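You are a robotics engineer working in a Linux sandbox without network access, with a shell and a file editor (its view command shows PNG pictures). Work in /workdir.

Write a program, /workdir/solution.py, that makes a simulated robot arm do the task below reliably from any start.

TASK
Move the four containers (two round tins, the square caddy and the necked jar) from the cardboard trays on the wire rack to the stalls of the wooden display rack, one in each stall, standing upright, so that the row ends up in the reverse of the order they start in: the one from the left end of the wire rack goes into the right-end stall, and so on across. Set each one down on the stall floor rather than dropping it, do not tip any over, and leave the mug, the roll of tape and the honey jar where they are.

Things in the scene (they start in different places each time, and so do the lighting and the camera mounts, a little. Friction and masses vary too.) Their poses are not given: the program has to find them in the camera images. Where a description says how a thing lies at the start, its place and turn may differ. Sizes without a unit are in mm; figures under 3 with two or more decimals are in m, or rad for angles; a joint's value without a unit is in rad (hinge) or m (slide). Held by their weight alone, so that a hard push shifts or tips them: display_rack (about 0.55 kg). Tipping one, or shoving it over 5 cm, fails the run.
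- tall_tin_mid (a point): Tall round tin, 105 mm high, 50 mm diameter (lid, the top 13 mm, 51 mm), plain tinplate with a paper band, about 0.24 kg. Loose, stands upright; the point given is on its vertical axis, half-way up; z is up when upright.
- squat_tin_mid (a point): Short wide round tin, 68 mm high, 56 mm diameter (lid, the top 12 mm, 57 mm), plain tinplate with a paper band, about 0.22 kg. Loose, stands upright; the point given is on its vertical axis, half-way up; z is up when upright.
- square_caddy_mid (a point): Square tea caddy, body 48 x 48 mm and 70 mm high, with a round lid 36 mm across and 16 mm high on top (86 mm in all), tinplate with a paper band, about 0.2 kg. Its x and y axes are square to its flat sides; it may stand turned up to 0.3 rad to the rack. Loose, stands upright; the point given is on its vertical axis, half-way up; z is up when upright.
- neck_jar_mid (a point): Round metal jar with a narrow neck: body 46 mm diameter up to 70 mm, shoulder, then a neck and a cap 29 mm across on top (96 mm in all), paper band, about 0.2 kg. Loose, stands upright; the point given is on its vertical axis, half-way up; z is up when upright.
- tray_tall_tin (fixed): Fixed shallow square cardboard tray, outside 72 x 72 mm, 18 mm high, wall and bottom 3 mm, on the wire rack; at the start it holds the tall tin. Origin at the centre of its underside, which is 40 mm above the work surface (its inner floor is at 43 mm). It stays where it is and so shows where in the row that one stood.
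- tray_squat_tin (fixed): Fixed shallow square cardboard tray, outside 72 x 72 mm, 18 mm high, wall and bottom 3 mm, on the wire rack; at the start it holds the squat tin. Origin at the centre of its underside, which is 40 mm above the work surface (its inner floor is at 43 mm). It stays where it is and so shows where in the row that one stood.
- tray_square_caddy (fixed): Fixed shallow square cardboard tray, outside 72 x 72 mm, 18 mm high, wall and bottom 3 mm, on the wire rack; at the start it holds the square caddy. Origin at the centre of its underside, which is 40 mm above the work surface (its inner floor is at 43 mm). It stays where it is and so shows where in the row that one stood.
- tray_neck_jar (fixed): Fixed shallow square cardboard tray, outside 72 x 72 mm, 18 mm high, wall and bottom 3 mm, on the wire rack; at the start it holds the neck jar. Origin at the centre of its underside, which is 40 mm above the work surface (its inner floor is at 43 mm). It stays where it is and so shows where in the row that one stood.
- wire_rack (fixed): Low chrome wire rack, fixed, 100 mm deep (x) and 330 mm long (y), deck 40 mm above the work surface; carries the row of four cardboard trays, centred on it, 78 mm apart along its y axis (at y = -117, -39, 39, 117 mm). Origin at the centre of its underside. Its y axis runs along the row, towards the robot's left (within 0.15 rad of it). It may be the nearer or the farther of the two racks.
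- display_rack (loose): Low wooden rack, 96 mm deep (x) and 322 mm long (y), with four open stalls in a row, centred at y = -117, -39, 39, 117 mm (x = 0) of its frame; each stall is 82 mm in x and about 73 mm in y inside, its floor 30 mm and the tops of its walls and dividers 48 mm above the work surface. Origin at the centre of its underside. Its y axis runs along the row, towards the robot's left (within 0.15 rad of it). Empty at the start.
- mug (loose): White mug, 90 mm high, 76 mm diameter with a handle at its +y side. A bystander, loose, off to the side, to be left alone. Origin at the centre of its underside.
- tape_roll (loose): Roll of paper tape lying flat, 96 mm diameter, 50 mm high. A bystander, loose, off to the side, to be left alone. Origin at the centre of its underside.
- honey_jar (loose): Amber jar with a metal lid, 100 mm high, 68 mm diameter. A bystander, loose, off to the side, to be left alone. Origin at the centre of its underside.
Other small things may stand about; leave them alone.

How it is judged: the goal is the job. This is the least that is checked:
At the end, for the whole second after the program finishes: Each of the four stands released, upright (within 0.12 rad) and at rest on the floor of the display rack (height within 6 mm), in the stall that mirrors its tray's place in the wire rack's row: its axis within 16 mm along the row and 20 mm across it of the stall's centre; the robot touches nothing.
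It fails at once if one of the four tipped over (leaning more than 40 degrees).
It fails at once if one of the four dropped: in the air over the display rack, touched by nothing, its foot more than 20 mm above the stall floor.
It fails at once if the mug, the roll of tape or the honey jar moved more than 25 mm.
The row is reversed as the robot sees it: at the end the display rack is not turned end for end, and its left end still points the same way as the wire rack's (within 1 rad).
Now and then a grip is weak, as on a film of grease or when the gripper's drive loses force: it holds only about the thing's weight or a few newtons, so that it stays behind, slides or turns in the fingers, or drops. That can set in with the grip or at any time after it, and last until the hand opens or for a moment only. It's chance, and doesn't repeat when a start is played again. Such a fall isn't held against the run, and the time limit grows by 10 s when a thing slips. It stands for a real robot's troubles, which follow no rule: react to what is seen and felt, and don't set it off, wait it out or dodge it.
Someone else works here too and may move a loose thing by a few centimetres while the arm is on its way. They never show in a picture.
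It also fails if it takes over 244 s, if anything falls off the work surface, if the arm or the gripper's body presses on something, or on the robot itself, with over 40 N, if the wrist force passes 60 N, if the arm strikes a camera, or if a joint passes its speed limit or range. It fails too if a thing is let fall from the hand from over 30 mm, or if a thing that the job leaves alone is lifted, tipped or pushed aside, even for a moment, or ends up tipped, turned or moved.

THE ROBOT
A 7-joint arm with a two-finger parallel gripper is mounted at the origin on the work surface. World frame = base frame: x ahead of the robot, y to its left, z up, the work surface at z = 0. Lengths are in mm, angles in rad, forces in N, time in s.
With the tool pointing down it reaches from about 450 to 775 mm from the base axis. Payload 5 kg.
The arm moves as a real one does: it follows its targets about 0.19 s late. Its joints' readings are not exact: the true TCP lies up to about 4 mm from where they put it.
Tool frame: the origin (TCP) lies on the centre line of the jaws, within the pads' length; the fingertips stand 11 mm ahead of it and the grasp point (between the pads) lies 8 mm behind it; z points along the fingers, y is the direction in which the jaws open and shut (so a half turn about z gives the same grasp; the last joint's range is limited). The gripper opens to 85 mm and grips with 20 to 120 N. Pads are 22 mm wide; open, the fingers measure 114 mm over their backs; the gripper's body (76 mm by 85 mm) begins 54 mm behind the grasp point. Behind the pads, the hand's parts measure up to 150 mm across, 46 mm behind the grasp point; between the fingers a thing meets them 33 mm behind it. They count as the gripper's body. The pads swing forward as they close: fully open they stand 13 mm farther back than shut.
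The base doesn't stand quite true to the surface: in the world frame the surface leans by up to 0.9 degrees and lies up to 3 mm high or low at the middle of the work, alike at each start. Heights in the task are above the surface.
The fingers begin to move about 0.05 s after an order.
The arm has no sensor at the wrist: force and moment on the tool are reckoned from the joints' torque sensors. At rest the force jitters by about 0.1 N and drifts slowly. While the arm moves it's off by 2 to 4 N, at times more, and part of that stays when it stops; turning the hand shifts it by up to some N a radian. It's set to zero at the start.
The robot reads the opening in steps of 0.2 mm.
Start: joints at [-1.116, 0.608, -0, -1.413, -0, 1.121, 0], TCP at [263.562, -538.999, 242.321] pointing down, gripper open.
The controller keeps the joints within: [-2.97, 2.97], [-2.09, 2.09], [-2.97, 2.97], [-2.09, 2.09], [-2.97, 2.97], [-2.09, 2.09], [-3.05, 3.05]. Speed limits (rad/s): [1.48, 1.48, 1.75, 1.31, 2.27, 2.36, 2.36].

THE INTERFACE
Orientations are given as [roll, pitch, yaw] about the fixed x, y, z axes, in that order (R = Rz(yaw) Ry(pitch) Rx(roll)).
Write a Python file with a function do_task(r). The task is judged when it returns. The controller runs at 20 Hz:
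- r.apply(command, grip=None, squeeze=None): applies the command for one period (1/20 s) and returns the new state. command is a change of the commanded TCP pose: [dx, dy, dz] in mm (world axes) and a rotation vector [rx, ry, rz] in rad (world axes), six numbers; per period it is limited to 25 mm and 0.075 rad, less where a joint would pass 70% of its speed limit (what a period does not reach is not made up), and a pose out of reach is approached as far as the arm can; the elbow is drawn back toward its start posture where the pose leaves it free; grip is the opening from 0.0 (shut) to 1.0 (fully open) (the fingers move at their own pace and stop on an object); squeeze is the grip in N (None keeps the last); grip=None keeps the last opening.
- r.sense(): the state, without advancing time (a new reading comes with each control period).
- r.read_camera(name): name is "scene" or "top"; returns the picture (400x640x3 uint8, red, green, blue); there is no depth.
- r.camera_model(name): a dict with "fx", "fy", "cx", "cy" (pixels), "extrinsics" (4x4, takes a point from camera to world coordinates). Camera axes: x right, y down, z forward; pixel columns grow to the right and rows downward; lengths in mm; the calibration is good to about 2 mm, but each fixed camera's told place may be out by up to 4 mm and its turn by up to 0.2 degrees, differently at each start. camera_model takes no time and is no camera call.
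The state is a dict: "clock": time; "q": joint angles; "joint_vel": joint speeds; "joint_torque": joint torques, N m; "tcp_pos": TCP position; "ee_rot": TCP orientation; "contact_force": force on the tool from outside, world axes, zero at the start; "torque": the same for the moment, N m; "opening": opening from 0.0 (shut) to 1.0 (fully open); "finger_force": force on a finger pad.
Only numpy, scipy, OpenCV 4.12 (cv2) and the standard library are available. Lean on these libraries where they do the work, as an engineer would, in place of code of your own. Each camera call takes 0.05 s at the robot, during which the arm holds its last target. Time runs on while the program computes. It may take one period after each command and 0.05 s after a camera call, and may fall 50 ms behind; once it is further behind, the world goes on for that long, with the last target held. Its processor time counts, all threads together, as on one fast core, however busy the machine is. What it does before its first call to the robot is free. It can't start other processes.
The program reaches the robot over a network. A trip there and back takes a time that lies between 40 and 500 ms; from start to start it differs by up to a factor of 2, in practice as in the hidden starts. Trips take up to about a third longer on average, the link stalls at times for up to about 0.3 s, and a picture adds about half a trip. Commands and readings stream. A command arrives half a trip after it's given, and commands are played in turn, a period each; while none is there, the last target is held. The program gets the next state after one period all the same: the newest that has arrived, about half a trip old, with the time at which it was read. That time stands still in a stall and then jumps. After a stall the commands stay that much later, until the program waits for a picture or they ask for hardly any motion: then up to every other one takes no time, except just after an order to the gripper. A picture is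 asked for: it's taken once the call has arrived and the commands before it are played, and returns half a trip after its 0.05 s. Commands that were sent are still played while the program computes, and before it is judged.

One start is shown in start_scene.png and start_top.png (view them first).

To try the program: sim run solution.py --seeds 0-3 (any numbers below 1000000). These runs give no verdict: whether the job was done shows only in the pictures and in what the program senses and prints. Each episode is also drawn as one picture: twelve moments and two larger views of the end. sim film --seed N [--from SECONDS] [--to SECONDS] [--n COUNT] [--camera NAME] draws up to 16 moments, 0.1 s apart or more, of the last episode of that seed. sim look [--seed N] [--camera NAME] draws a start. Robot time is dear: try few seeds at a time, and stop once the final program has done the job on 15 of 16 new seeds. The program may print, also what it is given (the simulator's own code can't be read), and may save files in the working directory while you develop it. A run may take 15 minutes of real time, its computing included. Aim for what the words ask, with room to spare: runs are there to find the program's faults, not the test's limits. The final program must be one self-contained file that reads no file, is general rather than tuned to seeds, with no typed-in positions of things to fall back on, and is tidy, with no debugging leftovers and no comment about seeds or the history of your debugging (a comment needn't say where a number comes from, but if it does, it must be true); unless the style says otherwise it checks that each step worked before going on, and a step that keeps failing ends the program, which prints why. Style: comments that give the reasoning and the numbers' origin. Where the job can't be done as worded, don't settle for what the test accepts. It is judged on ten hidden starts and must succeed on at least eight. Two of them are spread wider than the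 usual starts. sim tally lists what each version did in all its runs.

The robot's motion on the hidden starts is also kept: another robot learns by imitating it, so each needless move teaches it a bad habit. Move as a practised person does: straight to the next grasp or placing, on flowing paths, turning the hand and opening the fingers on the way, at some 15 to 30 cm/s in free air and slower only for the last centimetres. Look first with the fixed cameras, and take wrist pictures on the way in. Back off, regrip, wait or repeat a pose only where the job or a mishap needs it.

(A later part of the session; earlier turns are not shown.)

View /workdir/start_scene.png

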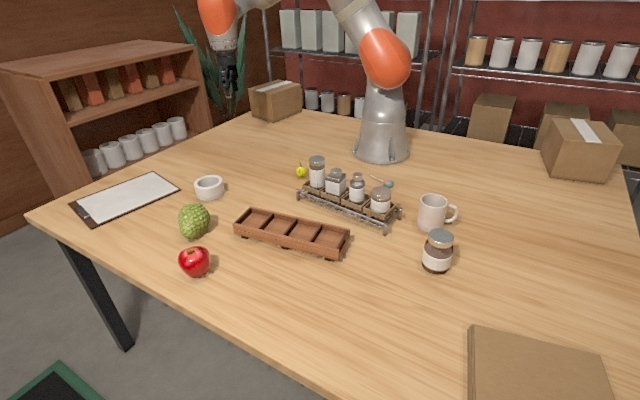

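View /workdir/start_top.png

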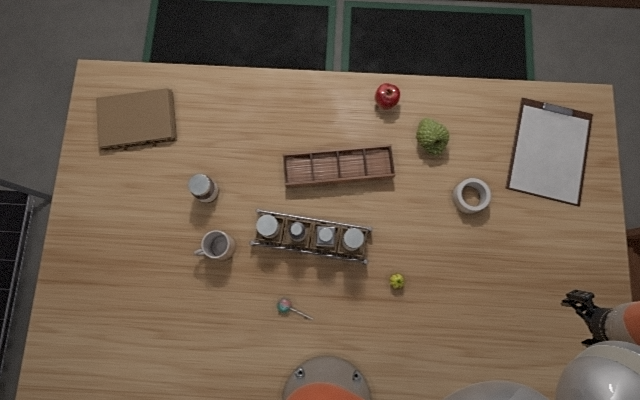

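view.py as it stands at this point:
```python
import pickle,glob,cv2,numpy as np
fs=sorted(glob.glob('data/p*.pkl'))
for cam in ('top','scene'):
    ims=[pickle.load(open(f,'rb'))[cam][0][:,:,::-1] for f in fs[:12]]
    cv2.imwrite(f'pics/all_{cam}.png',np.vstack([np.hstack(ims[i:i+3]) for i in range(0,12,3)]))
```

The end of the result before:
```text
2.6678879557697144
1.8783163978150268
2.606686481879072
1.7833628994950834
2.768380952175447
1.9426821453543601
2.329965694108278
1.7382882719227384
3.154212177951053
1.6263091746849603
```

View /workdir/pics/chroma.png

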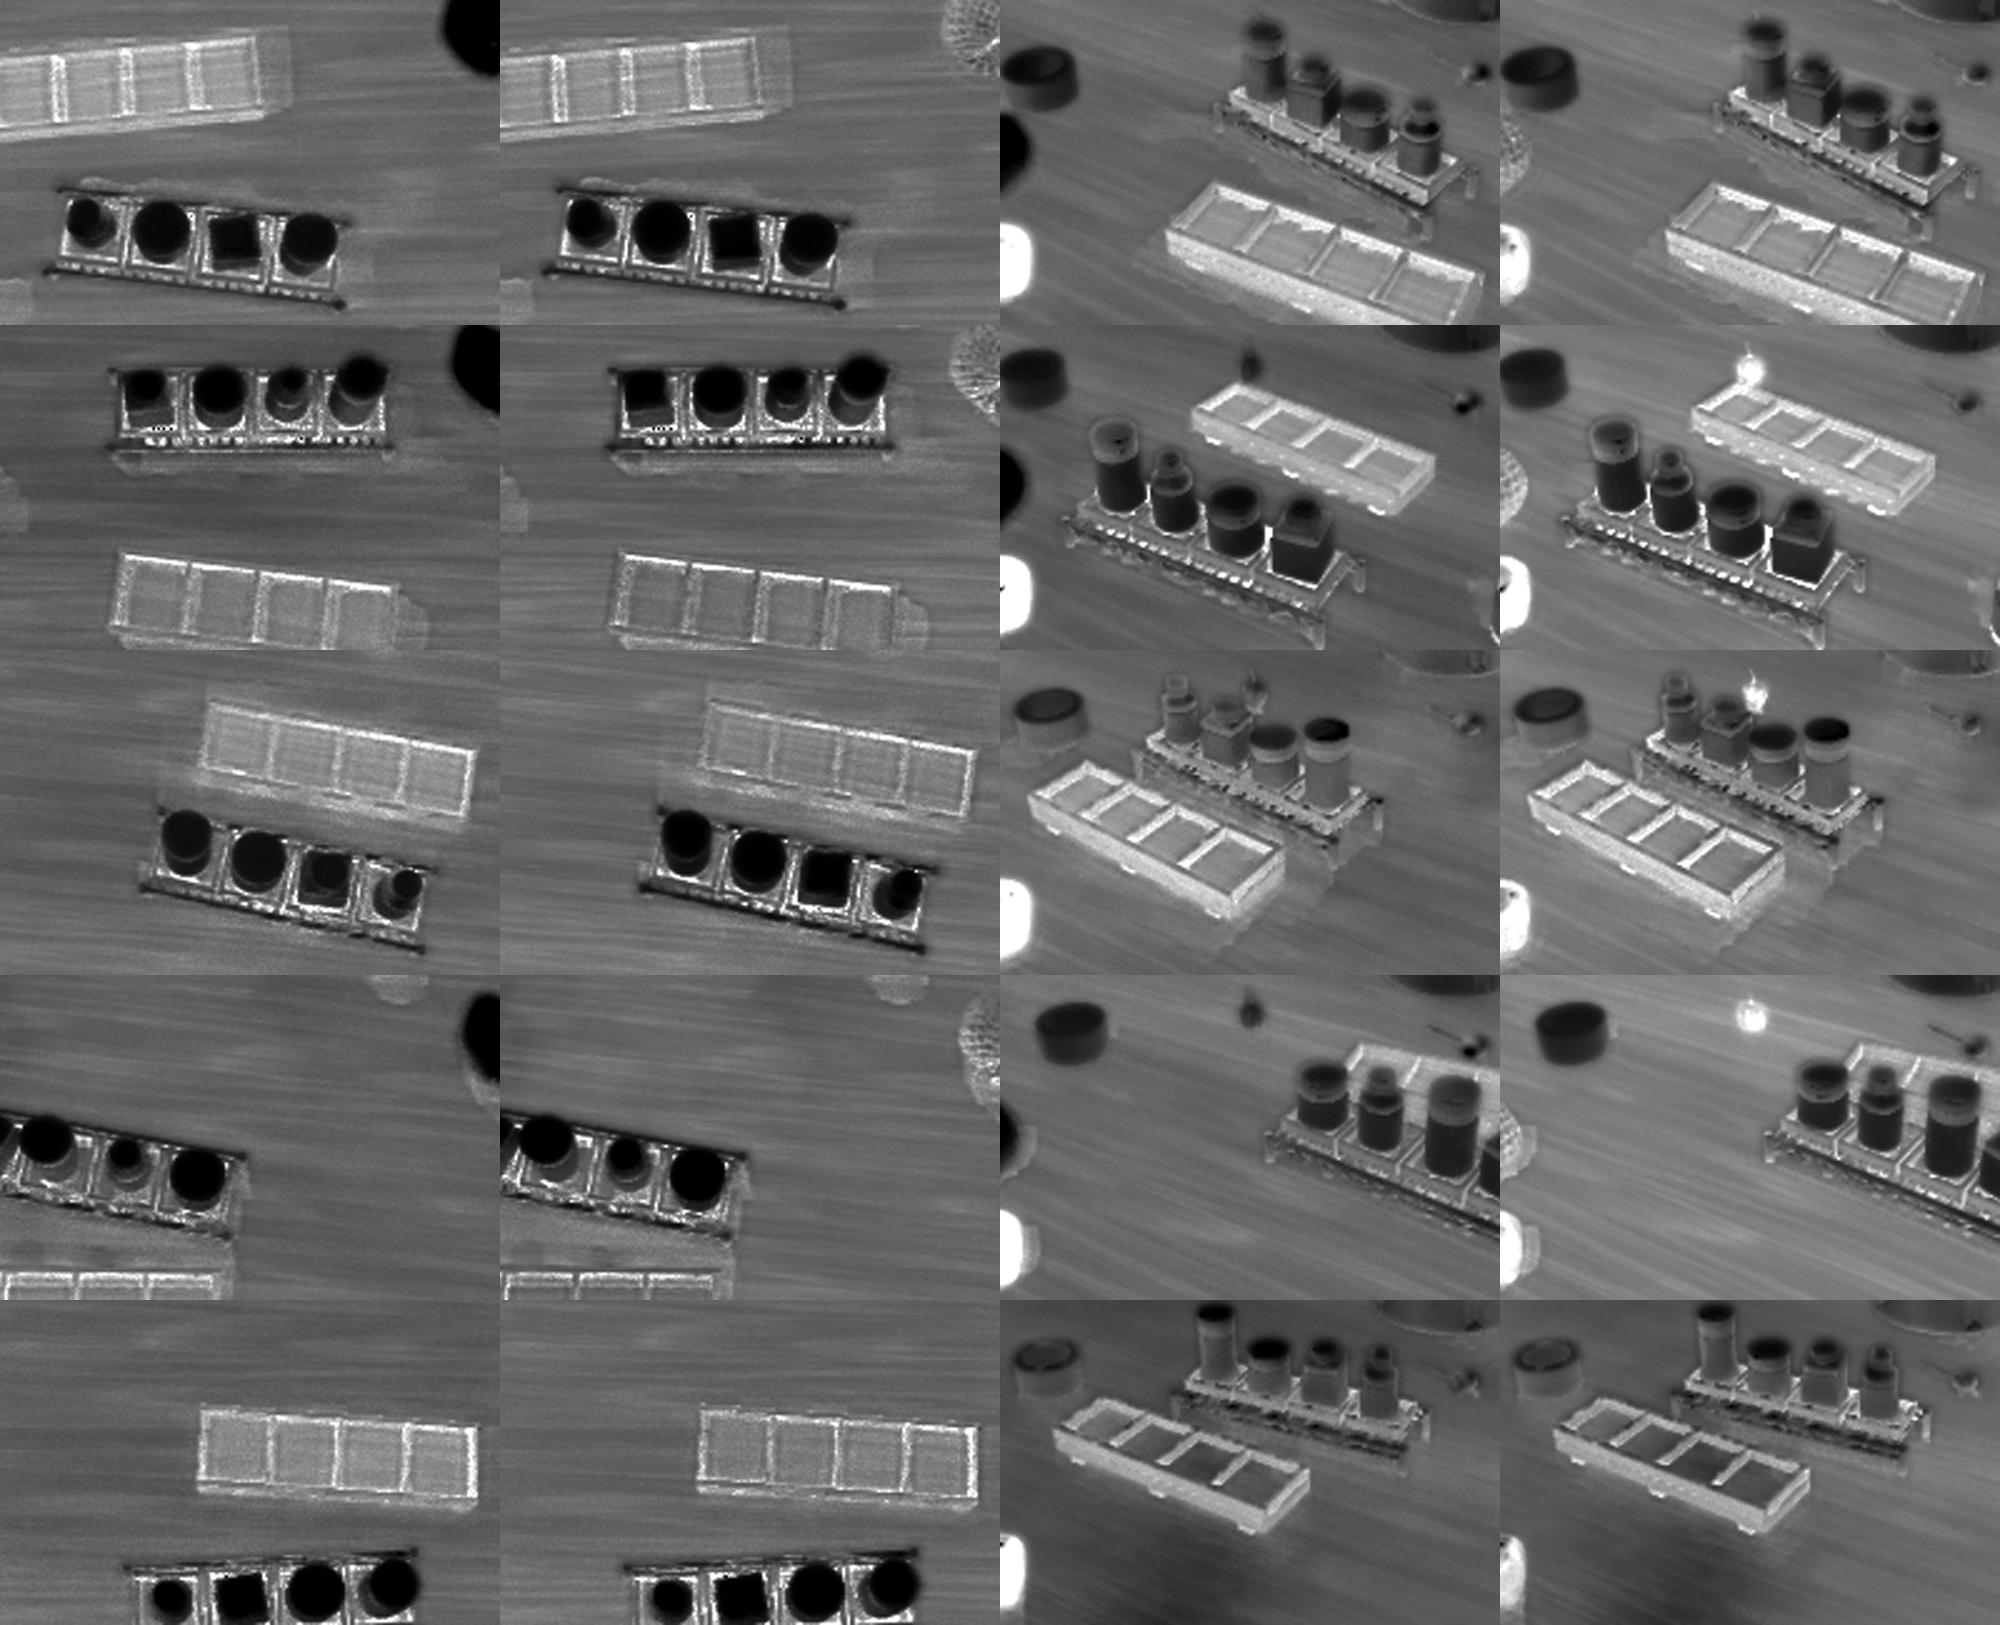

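```bash
cd /workdir; cat > vis.py <<'E'
import numpy as np, cv2
from collections import namedtuple
from scipy.optimize import linear_sum_assignment
from scipy.spatial.transform import Rotation
cv2.setNumThreads(1)
TRAY_FLOOR, STALL_FLOOR, STALL_RIM = 43., 30., 48.
SLOTS = np.array([-117., -39., 39., 117.])
RACK_HALF=(48.,161.); RACK_SKIRT=18.
Kind = namedtuple('Kind','name height width lid lid_h body_h square')
KINDS=[Kind('tall tin',105,50,51,13,92,False),Kind('squat tin',68,56,57,12,56,False),
       Kind('square caddy',86,48,36,16,70,True),Kind('neck jar',96,46,29,14,70,False)]
def rz(a):
    c,s=np.cos(a),np.sin(a); return np.array([[c,-s,0],[s,c,0],[0,0,1.]])
class View:
    def __init__(s,img,m):
        s.img=img
        T=np.asarray(m['extrinsics']); s.eye=T[:3,3].copy(); s.R=T[:3,:3]
        s.f=np.array([m['fx'],m['fy']]); s.c=np.array([m['cx'],m['cy']])
        rgb=img.astype(np.float32)+10
        lg=cv2.log(rgb)
        s.red=lg[...,0]-lg[...,1]
        s.lum=cv2.log(cv2.cvtColor(rgb,cv2.COLOR_RGB2GRAY))
        ch=[s.lum,cv2.GaussianBlur(s.red,(0,0),0.6)*4]
        s.grad=cv2.merge([cv2.Scharr(c,cv2.CV_32F,*d,scale=1/32) for c in ch for d in ((1,0),(0,1))])
    def project(s,P):
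        c=(P-s.eye)@s.R
        return c[...,:2]/c[...,2:]*s.f+s.c
    def sample(s,im,uv,interp=cv2.INTER_LINEAR):
        return cv2.remap(im,uv.astype(np.float32),None,interp,borderMode=cv2.BORDER_REPLICATE)
    def edge_score(s,E,shifts):
        P,T,sign=E[:,:3],E[:,3:6],E[:,6]
        uv=s.project(P)
        t=s.project(P+T)-uv; t/=np.linalg.norm(t,axis=1,keepdims=True)+1e-9
        t=t.astype(np.float32)
        J=np.stack([s.project(P+e)-uv for e in np.eye(3)]).reshape(3,-1)
        g=s.sample(s.grad,uv+(shifts@J).reshape(len(shifts),-1,2),cv2.INTER_CUBIC if len(shifts)<200 else cv2.INTER_LINEAR)
        ln=g[...,0]*t[:,1]-g[...,1]*t[:,0]; rn=g[...,2]*t[:,1]-g[...,3]*t[:,0]
        tot=g[...,0]**2+g[...,1]**2+g[...,2]**2+g[...,3]**2
        ok=np.clip(1+rn*sign.astype(np.float32)*25,0,1)
        across=(ln*ln+rn*rn)
        root=np.sqrt(tot+0.06**2)
        return (across*(1+ok)/1-tot*1.0-across*(1-ok)*0.0)/(root*np.sqrt(root))
def line(a,b,sign=0,step=4.):
    a,b=np.array(a,float),np.array(b,float); L=np.linalg.norm(b-a); n=max(int(L/step),1)
    u=(np.arange(n)+.5)/n
    return np.c_[a+u[:,None]*(b-a),np.tile((b-a)/L,(n,1)),np.full(n,sign)]
def arc(r,z,a0,a1,sign=0,step=4.):
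    n=max(int(r*(a1-a0)/step),2); a=a0+(np.arange(n)+.5)/n*(a1-a0)
    return np.c_[r*np.cos(a),r*np.sin(a),np.full(n,z),-np.sin(a),np.cos(a),np.zeros(n),np.full(n,sign)]
def placed(E,pos,R):
    return np.c_[E[:,:3]@R.T+pos,E[:,3:6]@R.T,E[:,6]]
def box_edges(hx,hy,z0,z1,eye,sign,inner=True):
    C=np.array([[hx,-hy],[hx,hy],[-hx,hy],[-hx,-hy]]); out=[]
    front=[eye[0]>hx,eye[1]>hy,eye[0]<-hx,eye[1]<-hy]
    for i in range(4):
        a,b=C[i],C[(i+1)%4]
        if front[i]:
            out.append(line([*a,z0],[*b,z0],sign))
            if inner: out.append(line([*a,z1],[*b,z1]))
        else: out.append(line([*a,z1],[*b,z1],sign))
        if front[i] and not front[i-1]: out.append(line([*a,z1],[*a,z0],sign))
        if front[i-1] and not front[i]: out.append(line([*a,z0],[*a,z1],sign))
    return out
def container_edges(k,pos,R,view,zmin=0):
    eye=(view.eye-pos)@R; az=np.arctan2(eye[1],eye[0]); h=np.pi/2
    rl=k.lid/2; r=k.width/2
    out=[arc(rl,k.height,0,2*np.pi,0,3.)]
    def sides(r,z0,z1):
        u=r*np.array([-np.sin(az),np.cos(az)])
        return [line([*u,z0],[*u,z1],1,step),line([*-u,z1],[*-u,z0],1,step)]
    d=eye-[0,0,k.height/2]
    step=3.5*np.linalg.norm(d)/np.hypot(*d[:2])
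    if k.square:
        out+=box_edges(r,r,zmin,k.body_h,eye,1)
    elif k.lid<k.width:
        out+=sides(r,zmin,k.body_h)+sides(rl,k.height-k.lid_h,k.height)+[arc(r,k.body_h,az-h,az+h),arc(r,zmin,az-h,az+h,1)]
    else:
        out+=sides(r,zmin,k.height)+[arc(r,zmin,az-h,az+h,1)]
    return placed(np.vstack(out),pos,R)
def rack_edges(pos,yaw,view):
    R=rz(yaw); eye=(view.eye-pos)@R
    out=box_edges(*RACK_HALF,RACK_SKIRT,STALL_RIM,eye,-1,inner=False)
    return placed(np.vstack(out),pos,R)
def grid(half,step):
    a=np.arange(-half,half+step/2,step); x,y=np.meshgrid(a,a)
    return np.c_[x.ravel(),y.ravel(),np.zeros(x.size)]
def search(views,edges,pos,yaw,levels):
    for half,step,yh,ys in levels:
        G=grid(half,step); best=(-9,)
        for a in yaw+(np.arange(-yh,yh+ys/2,ys) if yh else np.zeros(1)):
            sc=np.hstack([v.edge_score(edges(pos,a,v),G) for v in views]).mean(1)
            i=sc.argmax()
            if sc[i]>best[0]: best=(sc[i],pos+G[i],a)
        score,pos,yaw=best
    return pos,yaw,score
def coarse(top):
    res=4.;xs=np.arange(330,940,res);ys=np.arange(-520,520,res)
    X,Y=np.meshgrid(xs-630,ys,indexing='ij'); found=[]
    for z,which in ((44,'d'),(115,'w')):
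        best=(-9,)
        for yaw in np.arange(-.4,.41,.05):
            P=np.dstack([X,Y,np.full_like(X,z)])@rz(yaw).T+[630,0,0]
            red=top.sample(top.red,top.project(P)); red=red-np.median(red[::4,::4])
            box=lambda im,a,b: cv2.blur(im,(int(b/res)|1,int(a/res)|1))
            if which=='d':
                m=np.clip(red,-.02,.1); sc=box(m,96,322)-0.7*box(m,140,366)
            else:
                m=np.clip(-red,0,.12); b=box(m,40,40)
                sc=np.min([cv2.warpAffine(b,np.float32([[1,0,-y/res],[0,1,0]]),b.shape[::-1]) for y in SLOTS],axis=0)+box(m,50,290)-box(m,150,400)
            i=np.unravel_index(sc.argmax(),sc.shape)
            if sc[i]>best[0]: best=(sc[i],P[i]*[1,1,0],yaw)
        found.append(best)
    return found
E
cat > tv.py <<'E'
import pickle,glob,time,sys
from vis import *
fs=sorted(glob.glob('data/p*.pkl'))
def draw(v,Es,ctr,s=5):
    u,w=v.project(ctr).astype(int);u0,w0=u-100,w-65
    im=cv2.resize(v.img[w0:w0+130,u0:u0+200,::-1],None,fx=s,fy=s,interpolation=cv2.INTER_CUBIC)
    for E in Es:
        for p,sg in zip(v.project(E[:,:3]),E[:,6]):
            cv2.circle(im,tuple(np.round((p-[u0,w0]+.5)*s-.5).astype(int)),1,(0,255,0) if sg else (255,0,0),-1)
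    return im
rows=[]
for n,f in enumerate(fs):
    d=pickle.load(open(f,'rb'));t0=time.time()
    top,sc=[View(d[c][0],d[c+'_m']) for c in ('top','scene')]
    D,W=coarse(top);t1=time.time()
    Es={top:[],sc:[]};out=[]
    for v in (top,sc):
        p,y,s=search([v],rack_edges,D[1],D[2],[(18,2,.06,.02),(2,.5,.012,.004)])
        Es[v].append(rack_edges(p,y,v));out.append((p,y,s))
    print(n,'coarse',round(D[0],3),round(W[0],3),'rack',out[0][0].round(1),'d',(out[1][0]-out[0][0]).round(1),np.round([out[0][1],out[1][1]-out[0][1],out[0][2],out[1][2]],3))
    S=np.zeros((2,4,4));F={}
    for i,y in enumerate(SLOTS):
        p0=W[1]+rz(W[2])@[0,y,TRAY_FLOOR]
        for j,k in enumerate(KINDS):
            ed=lambda p,a,v:container_edges(k,p,rz(a),v,zmin=15)
            r=search([top],ed,p0,W[2],[(16,2,.36*k.square,.12),(2,.5,.09*k.square,.03)])
            r2=search([sc],ed,r[0],r[1],[(12,2,0,0),(2,.5,.12*k.square,.04)])
            S[:,i,j]=r[2],r2[2];F[i,j]=r,r2,ed
    _,js=linear_sum_assignment(-S.sum(0))
    for i,j in enumerate(js):
        r,r2,_=F[i,j];k=KINDS[j]
        Es[top].append(container_edges(k,r[0],rz(r[1]),top,15));Es[sc].append(container_edges(k,r2[0],rz(r2[1]),sc,15))
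        print('   ',k.name[:5],r[0].round(1)[:2],(r2[0]-r[0]).round(1)[:2],np.round([r[1]-W[2],r2[1]-W[2]],2),S[:,i,j].round(2),'next',np.delete(S[:,i],j,1).max(1).round(2))
    print('   t',round(t1-t0,2),round(time.time()-t1,2))
    c=(D[1]+W[1])/2+[0,0,50]
    rows.append(np.hstack([draw(v,Es[v],c) for v in (top,sc)]))
for i in range(0,len(rows),3): cv2.imwrite(f'pics/fit{i//3}.png',np.vstack(rows[i:i+3]))
E
python3 tv.py
```

View /workdir/pics/fit0.png

```text
0 coarse 0.046 0.174 rack [717.9 155.8   0. ] d [5. 1. 0.] [ 0.074 -0.02   0.143  0.102]
    squar [ 974.5 -453.5] [ 12. -10.] [ 0.   -0.08] [0.09 0.04] next [0.12 0.05]
    neck  [ 975.1 -366.6] [-6.5  6. ] [0. 0.] [0.11 0.04] next [0.1  0.07]
    tall  [ 970.7 -317.7] [-14.   1.] [0. 0.] [0.04 0.08] next [0.08 0.01]
    squat [ 948.3 -238.8] [-12. -13.] [0. 0.] [0.12 0.  ] next [0.05 0.  ]
   t 0.1 0.16
1 coarse 0.049 0.174 rack [517.5  52.5   0. ] d [-39.5  -0.5   0. ] [-0.012  0.04   0.108  0.08 ]
    squat [ 940.9 -353.6] [-6.5 -1. ] [0. 0.] [0.11 0.11] next [0.1  0.09]
    tall  [ 968.  -277.2] [  5. -13.] [0. 0.] [0.12 0.08] next [0.15 0.01]
    neck  [ 966.1 -221.3] [12.  -9.5] [0. 0.] [0.08 0.  ] next [0.09 0.01]
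    squar [ 938.7 -145.4] [ 6.5 11.5] [-0.06 -0.06] [0.05 0.03] next [0.07 0.02]
   t 0.08 0.15
2 coarse 0.033 0.181 rack [458.3 -23.9   0. ] d [17.5 24.   0. ] [-0.104 -0.008  0.203  0.036]
    neck  [ 946. -489.] [-14.  -8.] [0. 0.] [0.06 0.1 ] next [0.12 0.08]
    squat [ 951.6 -427.1] [-8.  1.] [0. 0.] [0.1 0.1] next [0.09 0.05]
    tall  [ 970.2 -345.2] [ 0. -7.] [0. 0.] [0.08 0.07] next [0.09 0.06]
    squar [ 945.8 -272.3] [-5.  1.] [ 0.   -0.08] [0.06 0.01] next [0.07 0.04]
   t 0.08 0.14
3 coarse 0.047 0.175 rack [668.   72.9   0. ] d [-35.5  -3.5   0. ] [-0.134  0.     0.241  0.303]
    squat [952.1 253.8] [ 8.5 10. ] [0. 0.] [0.07 0.01] next [0.04 0.01]
    neck  [973.5 357.2] [-6. 11.] [0. 0.] [0.07 0.  ] next [0.08 0.01]
    squar [977.4 432.1] [12. 11.] [0.03 0.03] [0.08 0.01] next [0.07 0.01]
    tall  [975.3 502.5] [-12.5  -7.5] [0. 0.] [0.08 0.03] next [0.09 0.04]
   t 0.08 0.14
4 coarse 0.039 0.178 rack [668.9 -79.2   0. ] d [ -9.5 -34.    0. ] [-0.092 -0.008  0.21   0.221]
    squat [ 941.8 -334.7] [-12. -14.] [0. 0.] [0.11 0.08] next [0.11 0.07]
    neck  [ 966.9 -275.8] [-4. -9.] [0. 0.] [0.12 0.01] next [0.1  0.01]
    tall  [ 961.5 -184.4] [-12.   -5.5] [0. 0.] [0.09 0.01] next [0.09 0.01]
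    squar [936.1 -87. ] [-12.  10.] [-0.21 -0.29] [0.07 0.22] next [0.07 0.17]
   t 0.08 0.14
5 coarse 0.044 0.174 rack [442.2  72.    0. ] d [27.5  0.   0. ] [-0.138 -0.012  0.174  0.136]
    squar [938.7 170.4] [-0.5  3.5] [0.18 0.14] [0.08 0.  ] next [0.11 0.01]
    squat [942.6 225.8] [-8.  -4.5] [0. 0.] [0.11 0.01] next [0.08 0.01]
    tall  [969.5 321.2] [ 9.  -3.5] [0. 0.] [0.08 0.01] next [0.1  0.01]
    neck  [966.9 395.6] [4. 2.] [0. 0.] [0.1  0.01] next [0.1  0.01]
   t 0.08 0.15
6 coarse 0.041 0.146 rack [718.7  22.9   0. ] d [-30.5 -26.    0. ] [-0.046 -0.008  0.142  0.304]
    tall  [ 542.  -108.5] [3.5 0.5] [0. 0.] [0.37 0.17] next [0.32 0.12]
    squat [548.  -34.5] [2.  1.5] [0. 0.] [0.32 0.24] next [0.27 0.05]
    neck  [551.5  44.5] [3.5 1. ] [0. 0.] [0.23 0.22] next [0.28 0.15]
    squar [543.5 128. ] [13. -3.] [-0.06 -0.1 ] [0.18 0.2 ] next [0.27 0.14]
   t 0.07 0.15
7 coarse 0.033 0.182 rack [398.6 161.2   0. ] d [-31.  30.   0.] [ 0.096  0.076  0.279 -0.018]
    tall  [ 971.4 -373.6] [-9.5 14. ] [0. 0.] [0.07 0.07] next [0.09 0.08]
    neck  [ 968.  -316.2] [-2.5 -6. ] [0. 0.] [0.07 0.06] next [0.09 0.08]
    squat [ 945.1 -249.3] [8. 5.] [0. 0.] [0.07 0.  ] next [0.05 0.01]
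    squar [ 940.7 -155.9] [-5.5 14. ] [-0.15 -0.23] [0.03 0.02] next [0.05 0.01]
   t 0.08 0.15
8 coarse 0.034 0.179 rack [ 417.6 -122.2    0. ] d [37.  6.  0.] [ 0.124 -0.012  0.127  0.173]
    squat [950.3 239.3] [ 9.5 -7. ] [0. 0.] [0.09 0.01] next [0.07 0.01]
    neck  [970.2 317.2] [-8.5 12. ] [0. 0.] [0.09 0.  ] next [0.07 0.  ]
    squar [976.1 417.6] [ 8. -9.] [0.03 0.03] [0.11 0.01] next [0.1 0. ]
    tall  [974.5 473. ] [-10.  13.] [0. 0.] [0.08 0.04] next [0.09 0.04]
   t 0.07 0.15
9 coarse 0.042 0.178 rack [610. -85.   0.] d [-13.  -33.5   0. ] [-0.034 -0.012  0.17   0.257]
    neck  [966.5 233.8] [ -4.5 -14. ] [0. 0.] [0.1  0.01] next [0.1  0.01]
    squar [942.4 313.7] [-2.  -5.5] [0.12 0.08] [0.08 0.01] next [0.1  0.01]
    squat [975.3 401.6] [ 2.5 14. ] [0. 0.] [0.14 0.  ] next [0.1 0. ]
    tall  [969.7 473.5] [-8.  11.5] [0. 0.] [0.08 0.02] next [0.09 0.02]
   t 0.07 0.14
10 coarse 0.045 0.177 rack [620.5  92.9   0. ] d [ -8.5 -30.    0. ] [-0.1   -0.004  0.17   0.258]
    squat [941.    8.1] [-14.    8.5] [0. 0.] [0.09 0.03] next [0.09 0.09]
    squar [936.9  77.5] [-7.  13.5] [ 0.06 -0.02] [0.16 0.01] next [0.14 0.01]
    neck  [962.8 180.9] [10.  9.] [0. 0.] [0.12 0.01] next [0.09 0.01]
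    tall  [968.2 259.8] [-13.5 -11.5] [0. 0.] [0.13 0.01] next [0.15 0.01]
   t 0.07 0.14
11 coarse 0.044 0.176 rack [712.1  22.2   0. ] d [-30.  -30.5   0. ] [ 0.104 -0.012  0.104  0.187]
    squar [ 972.9 -482. ] [-11.5  10. ] [-0.03 -0.15] [0.13 0.04] next [0.11 0.06]
    neck  [ 970.5 -391.1] [-6.  -9.5] [0. 0.] [0.1  0.04] next [0.1  0.07]
    tall  [ 970.1 -312.2] [-4.5  7.5] [0. 0.] [0.06 0.07] next [0.12 0.05]
    squat [ 946.7 -252.8] [11.5 -3.5] [0. 0.] [0.11 0.  ] next [0.07 0.01]
   t 0.08 0.14
12 coarse 0.043 0.182 rack [503.2 173.5   0. ] d [-30.5  -4.    0. ] [-0.116 -0.004  0.226  0.18 ]
    squat [947.4 228.3] [ -1.  -11.5] [0. 0.] [0.1  0.01] next [0.05 0.01]
    neck  [968.3 282.7] [13.5 -2. ] [0. 0.] [0.09 0.01] next [0.07 0.01]
    squar [973.2 387.1] [ 6.5 10. ] [0.09 0.01] [0.1  0.01] next [0.08 0.01]
    tall  [970.1 455. ] [12. 10.] [0. 0.] [0.06 0.  ] next [0.08 0.01]
   t 0.07 0.14
13 coarse 0.036 0.159 rack [411.5  78.1   0. ] d [34.5 -2.5  0. ] [-0.15  -0.024  0.132  0.109]
    tall  [614.1  69.5] [-2.   0.5] [0. 0.] [0.29 0.19] next [0.26 0.08]
    squat [621.  146.9] [-1.5  0. ] [0. 0.] [0.38 0.24] next [0.28 0.18]
    squar [627.9 220.8] [2.5 1.5] [-0.18 -0.1 ] [0.12 0.13] next [0.22 0.14]
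    neck  [630.8 304.7] [0.  0.5] [0. 0.] [0.26 0.12] next [0.16 0.11]
   t 0.07 0.14
```

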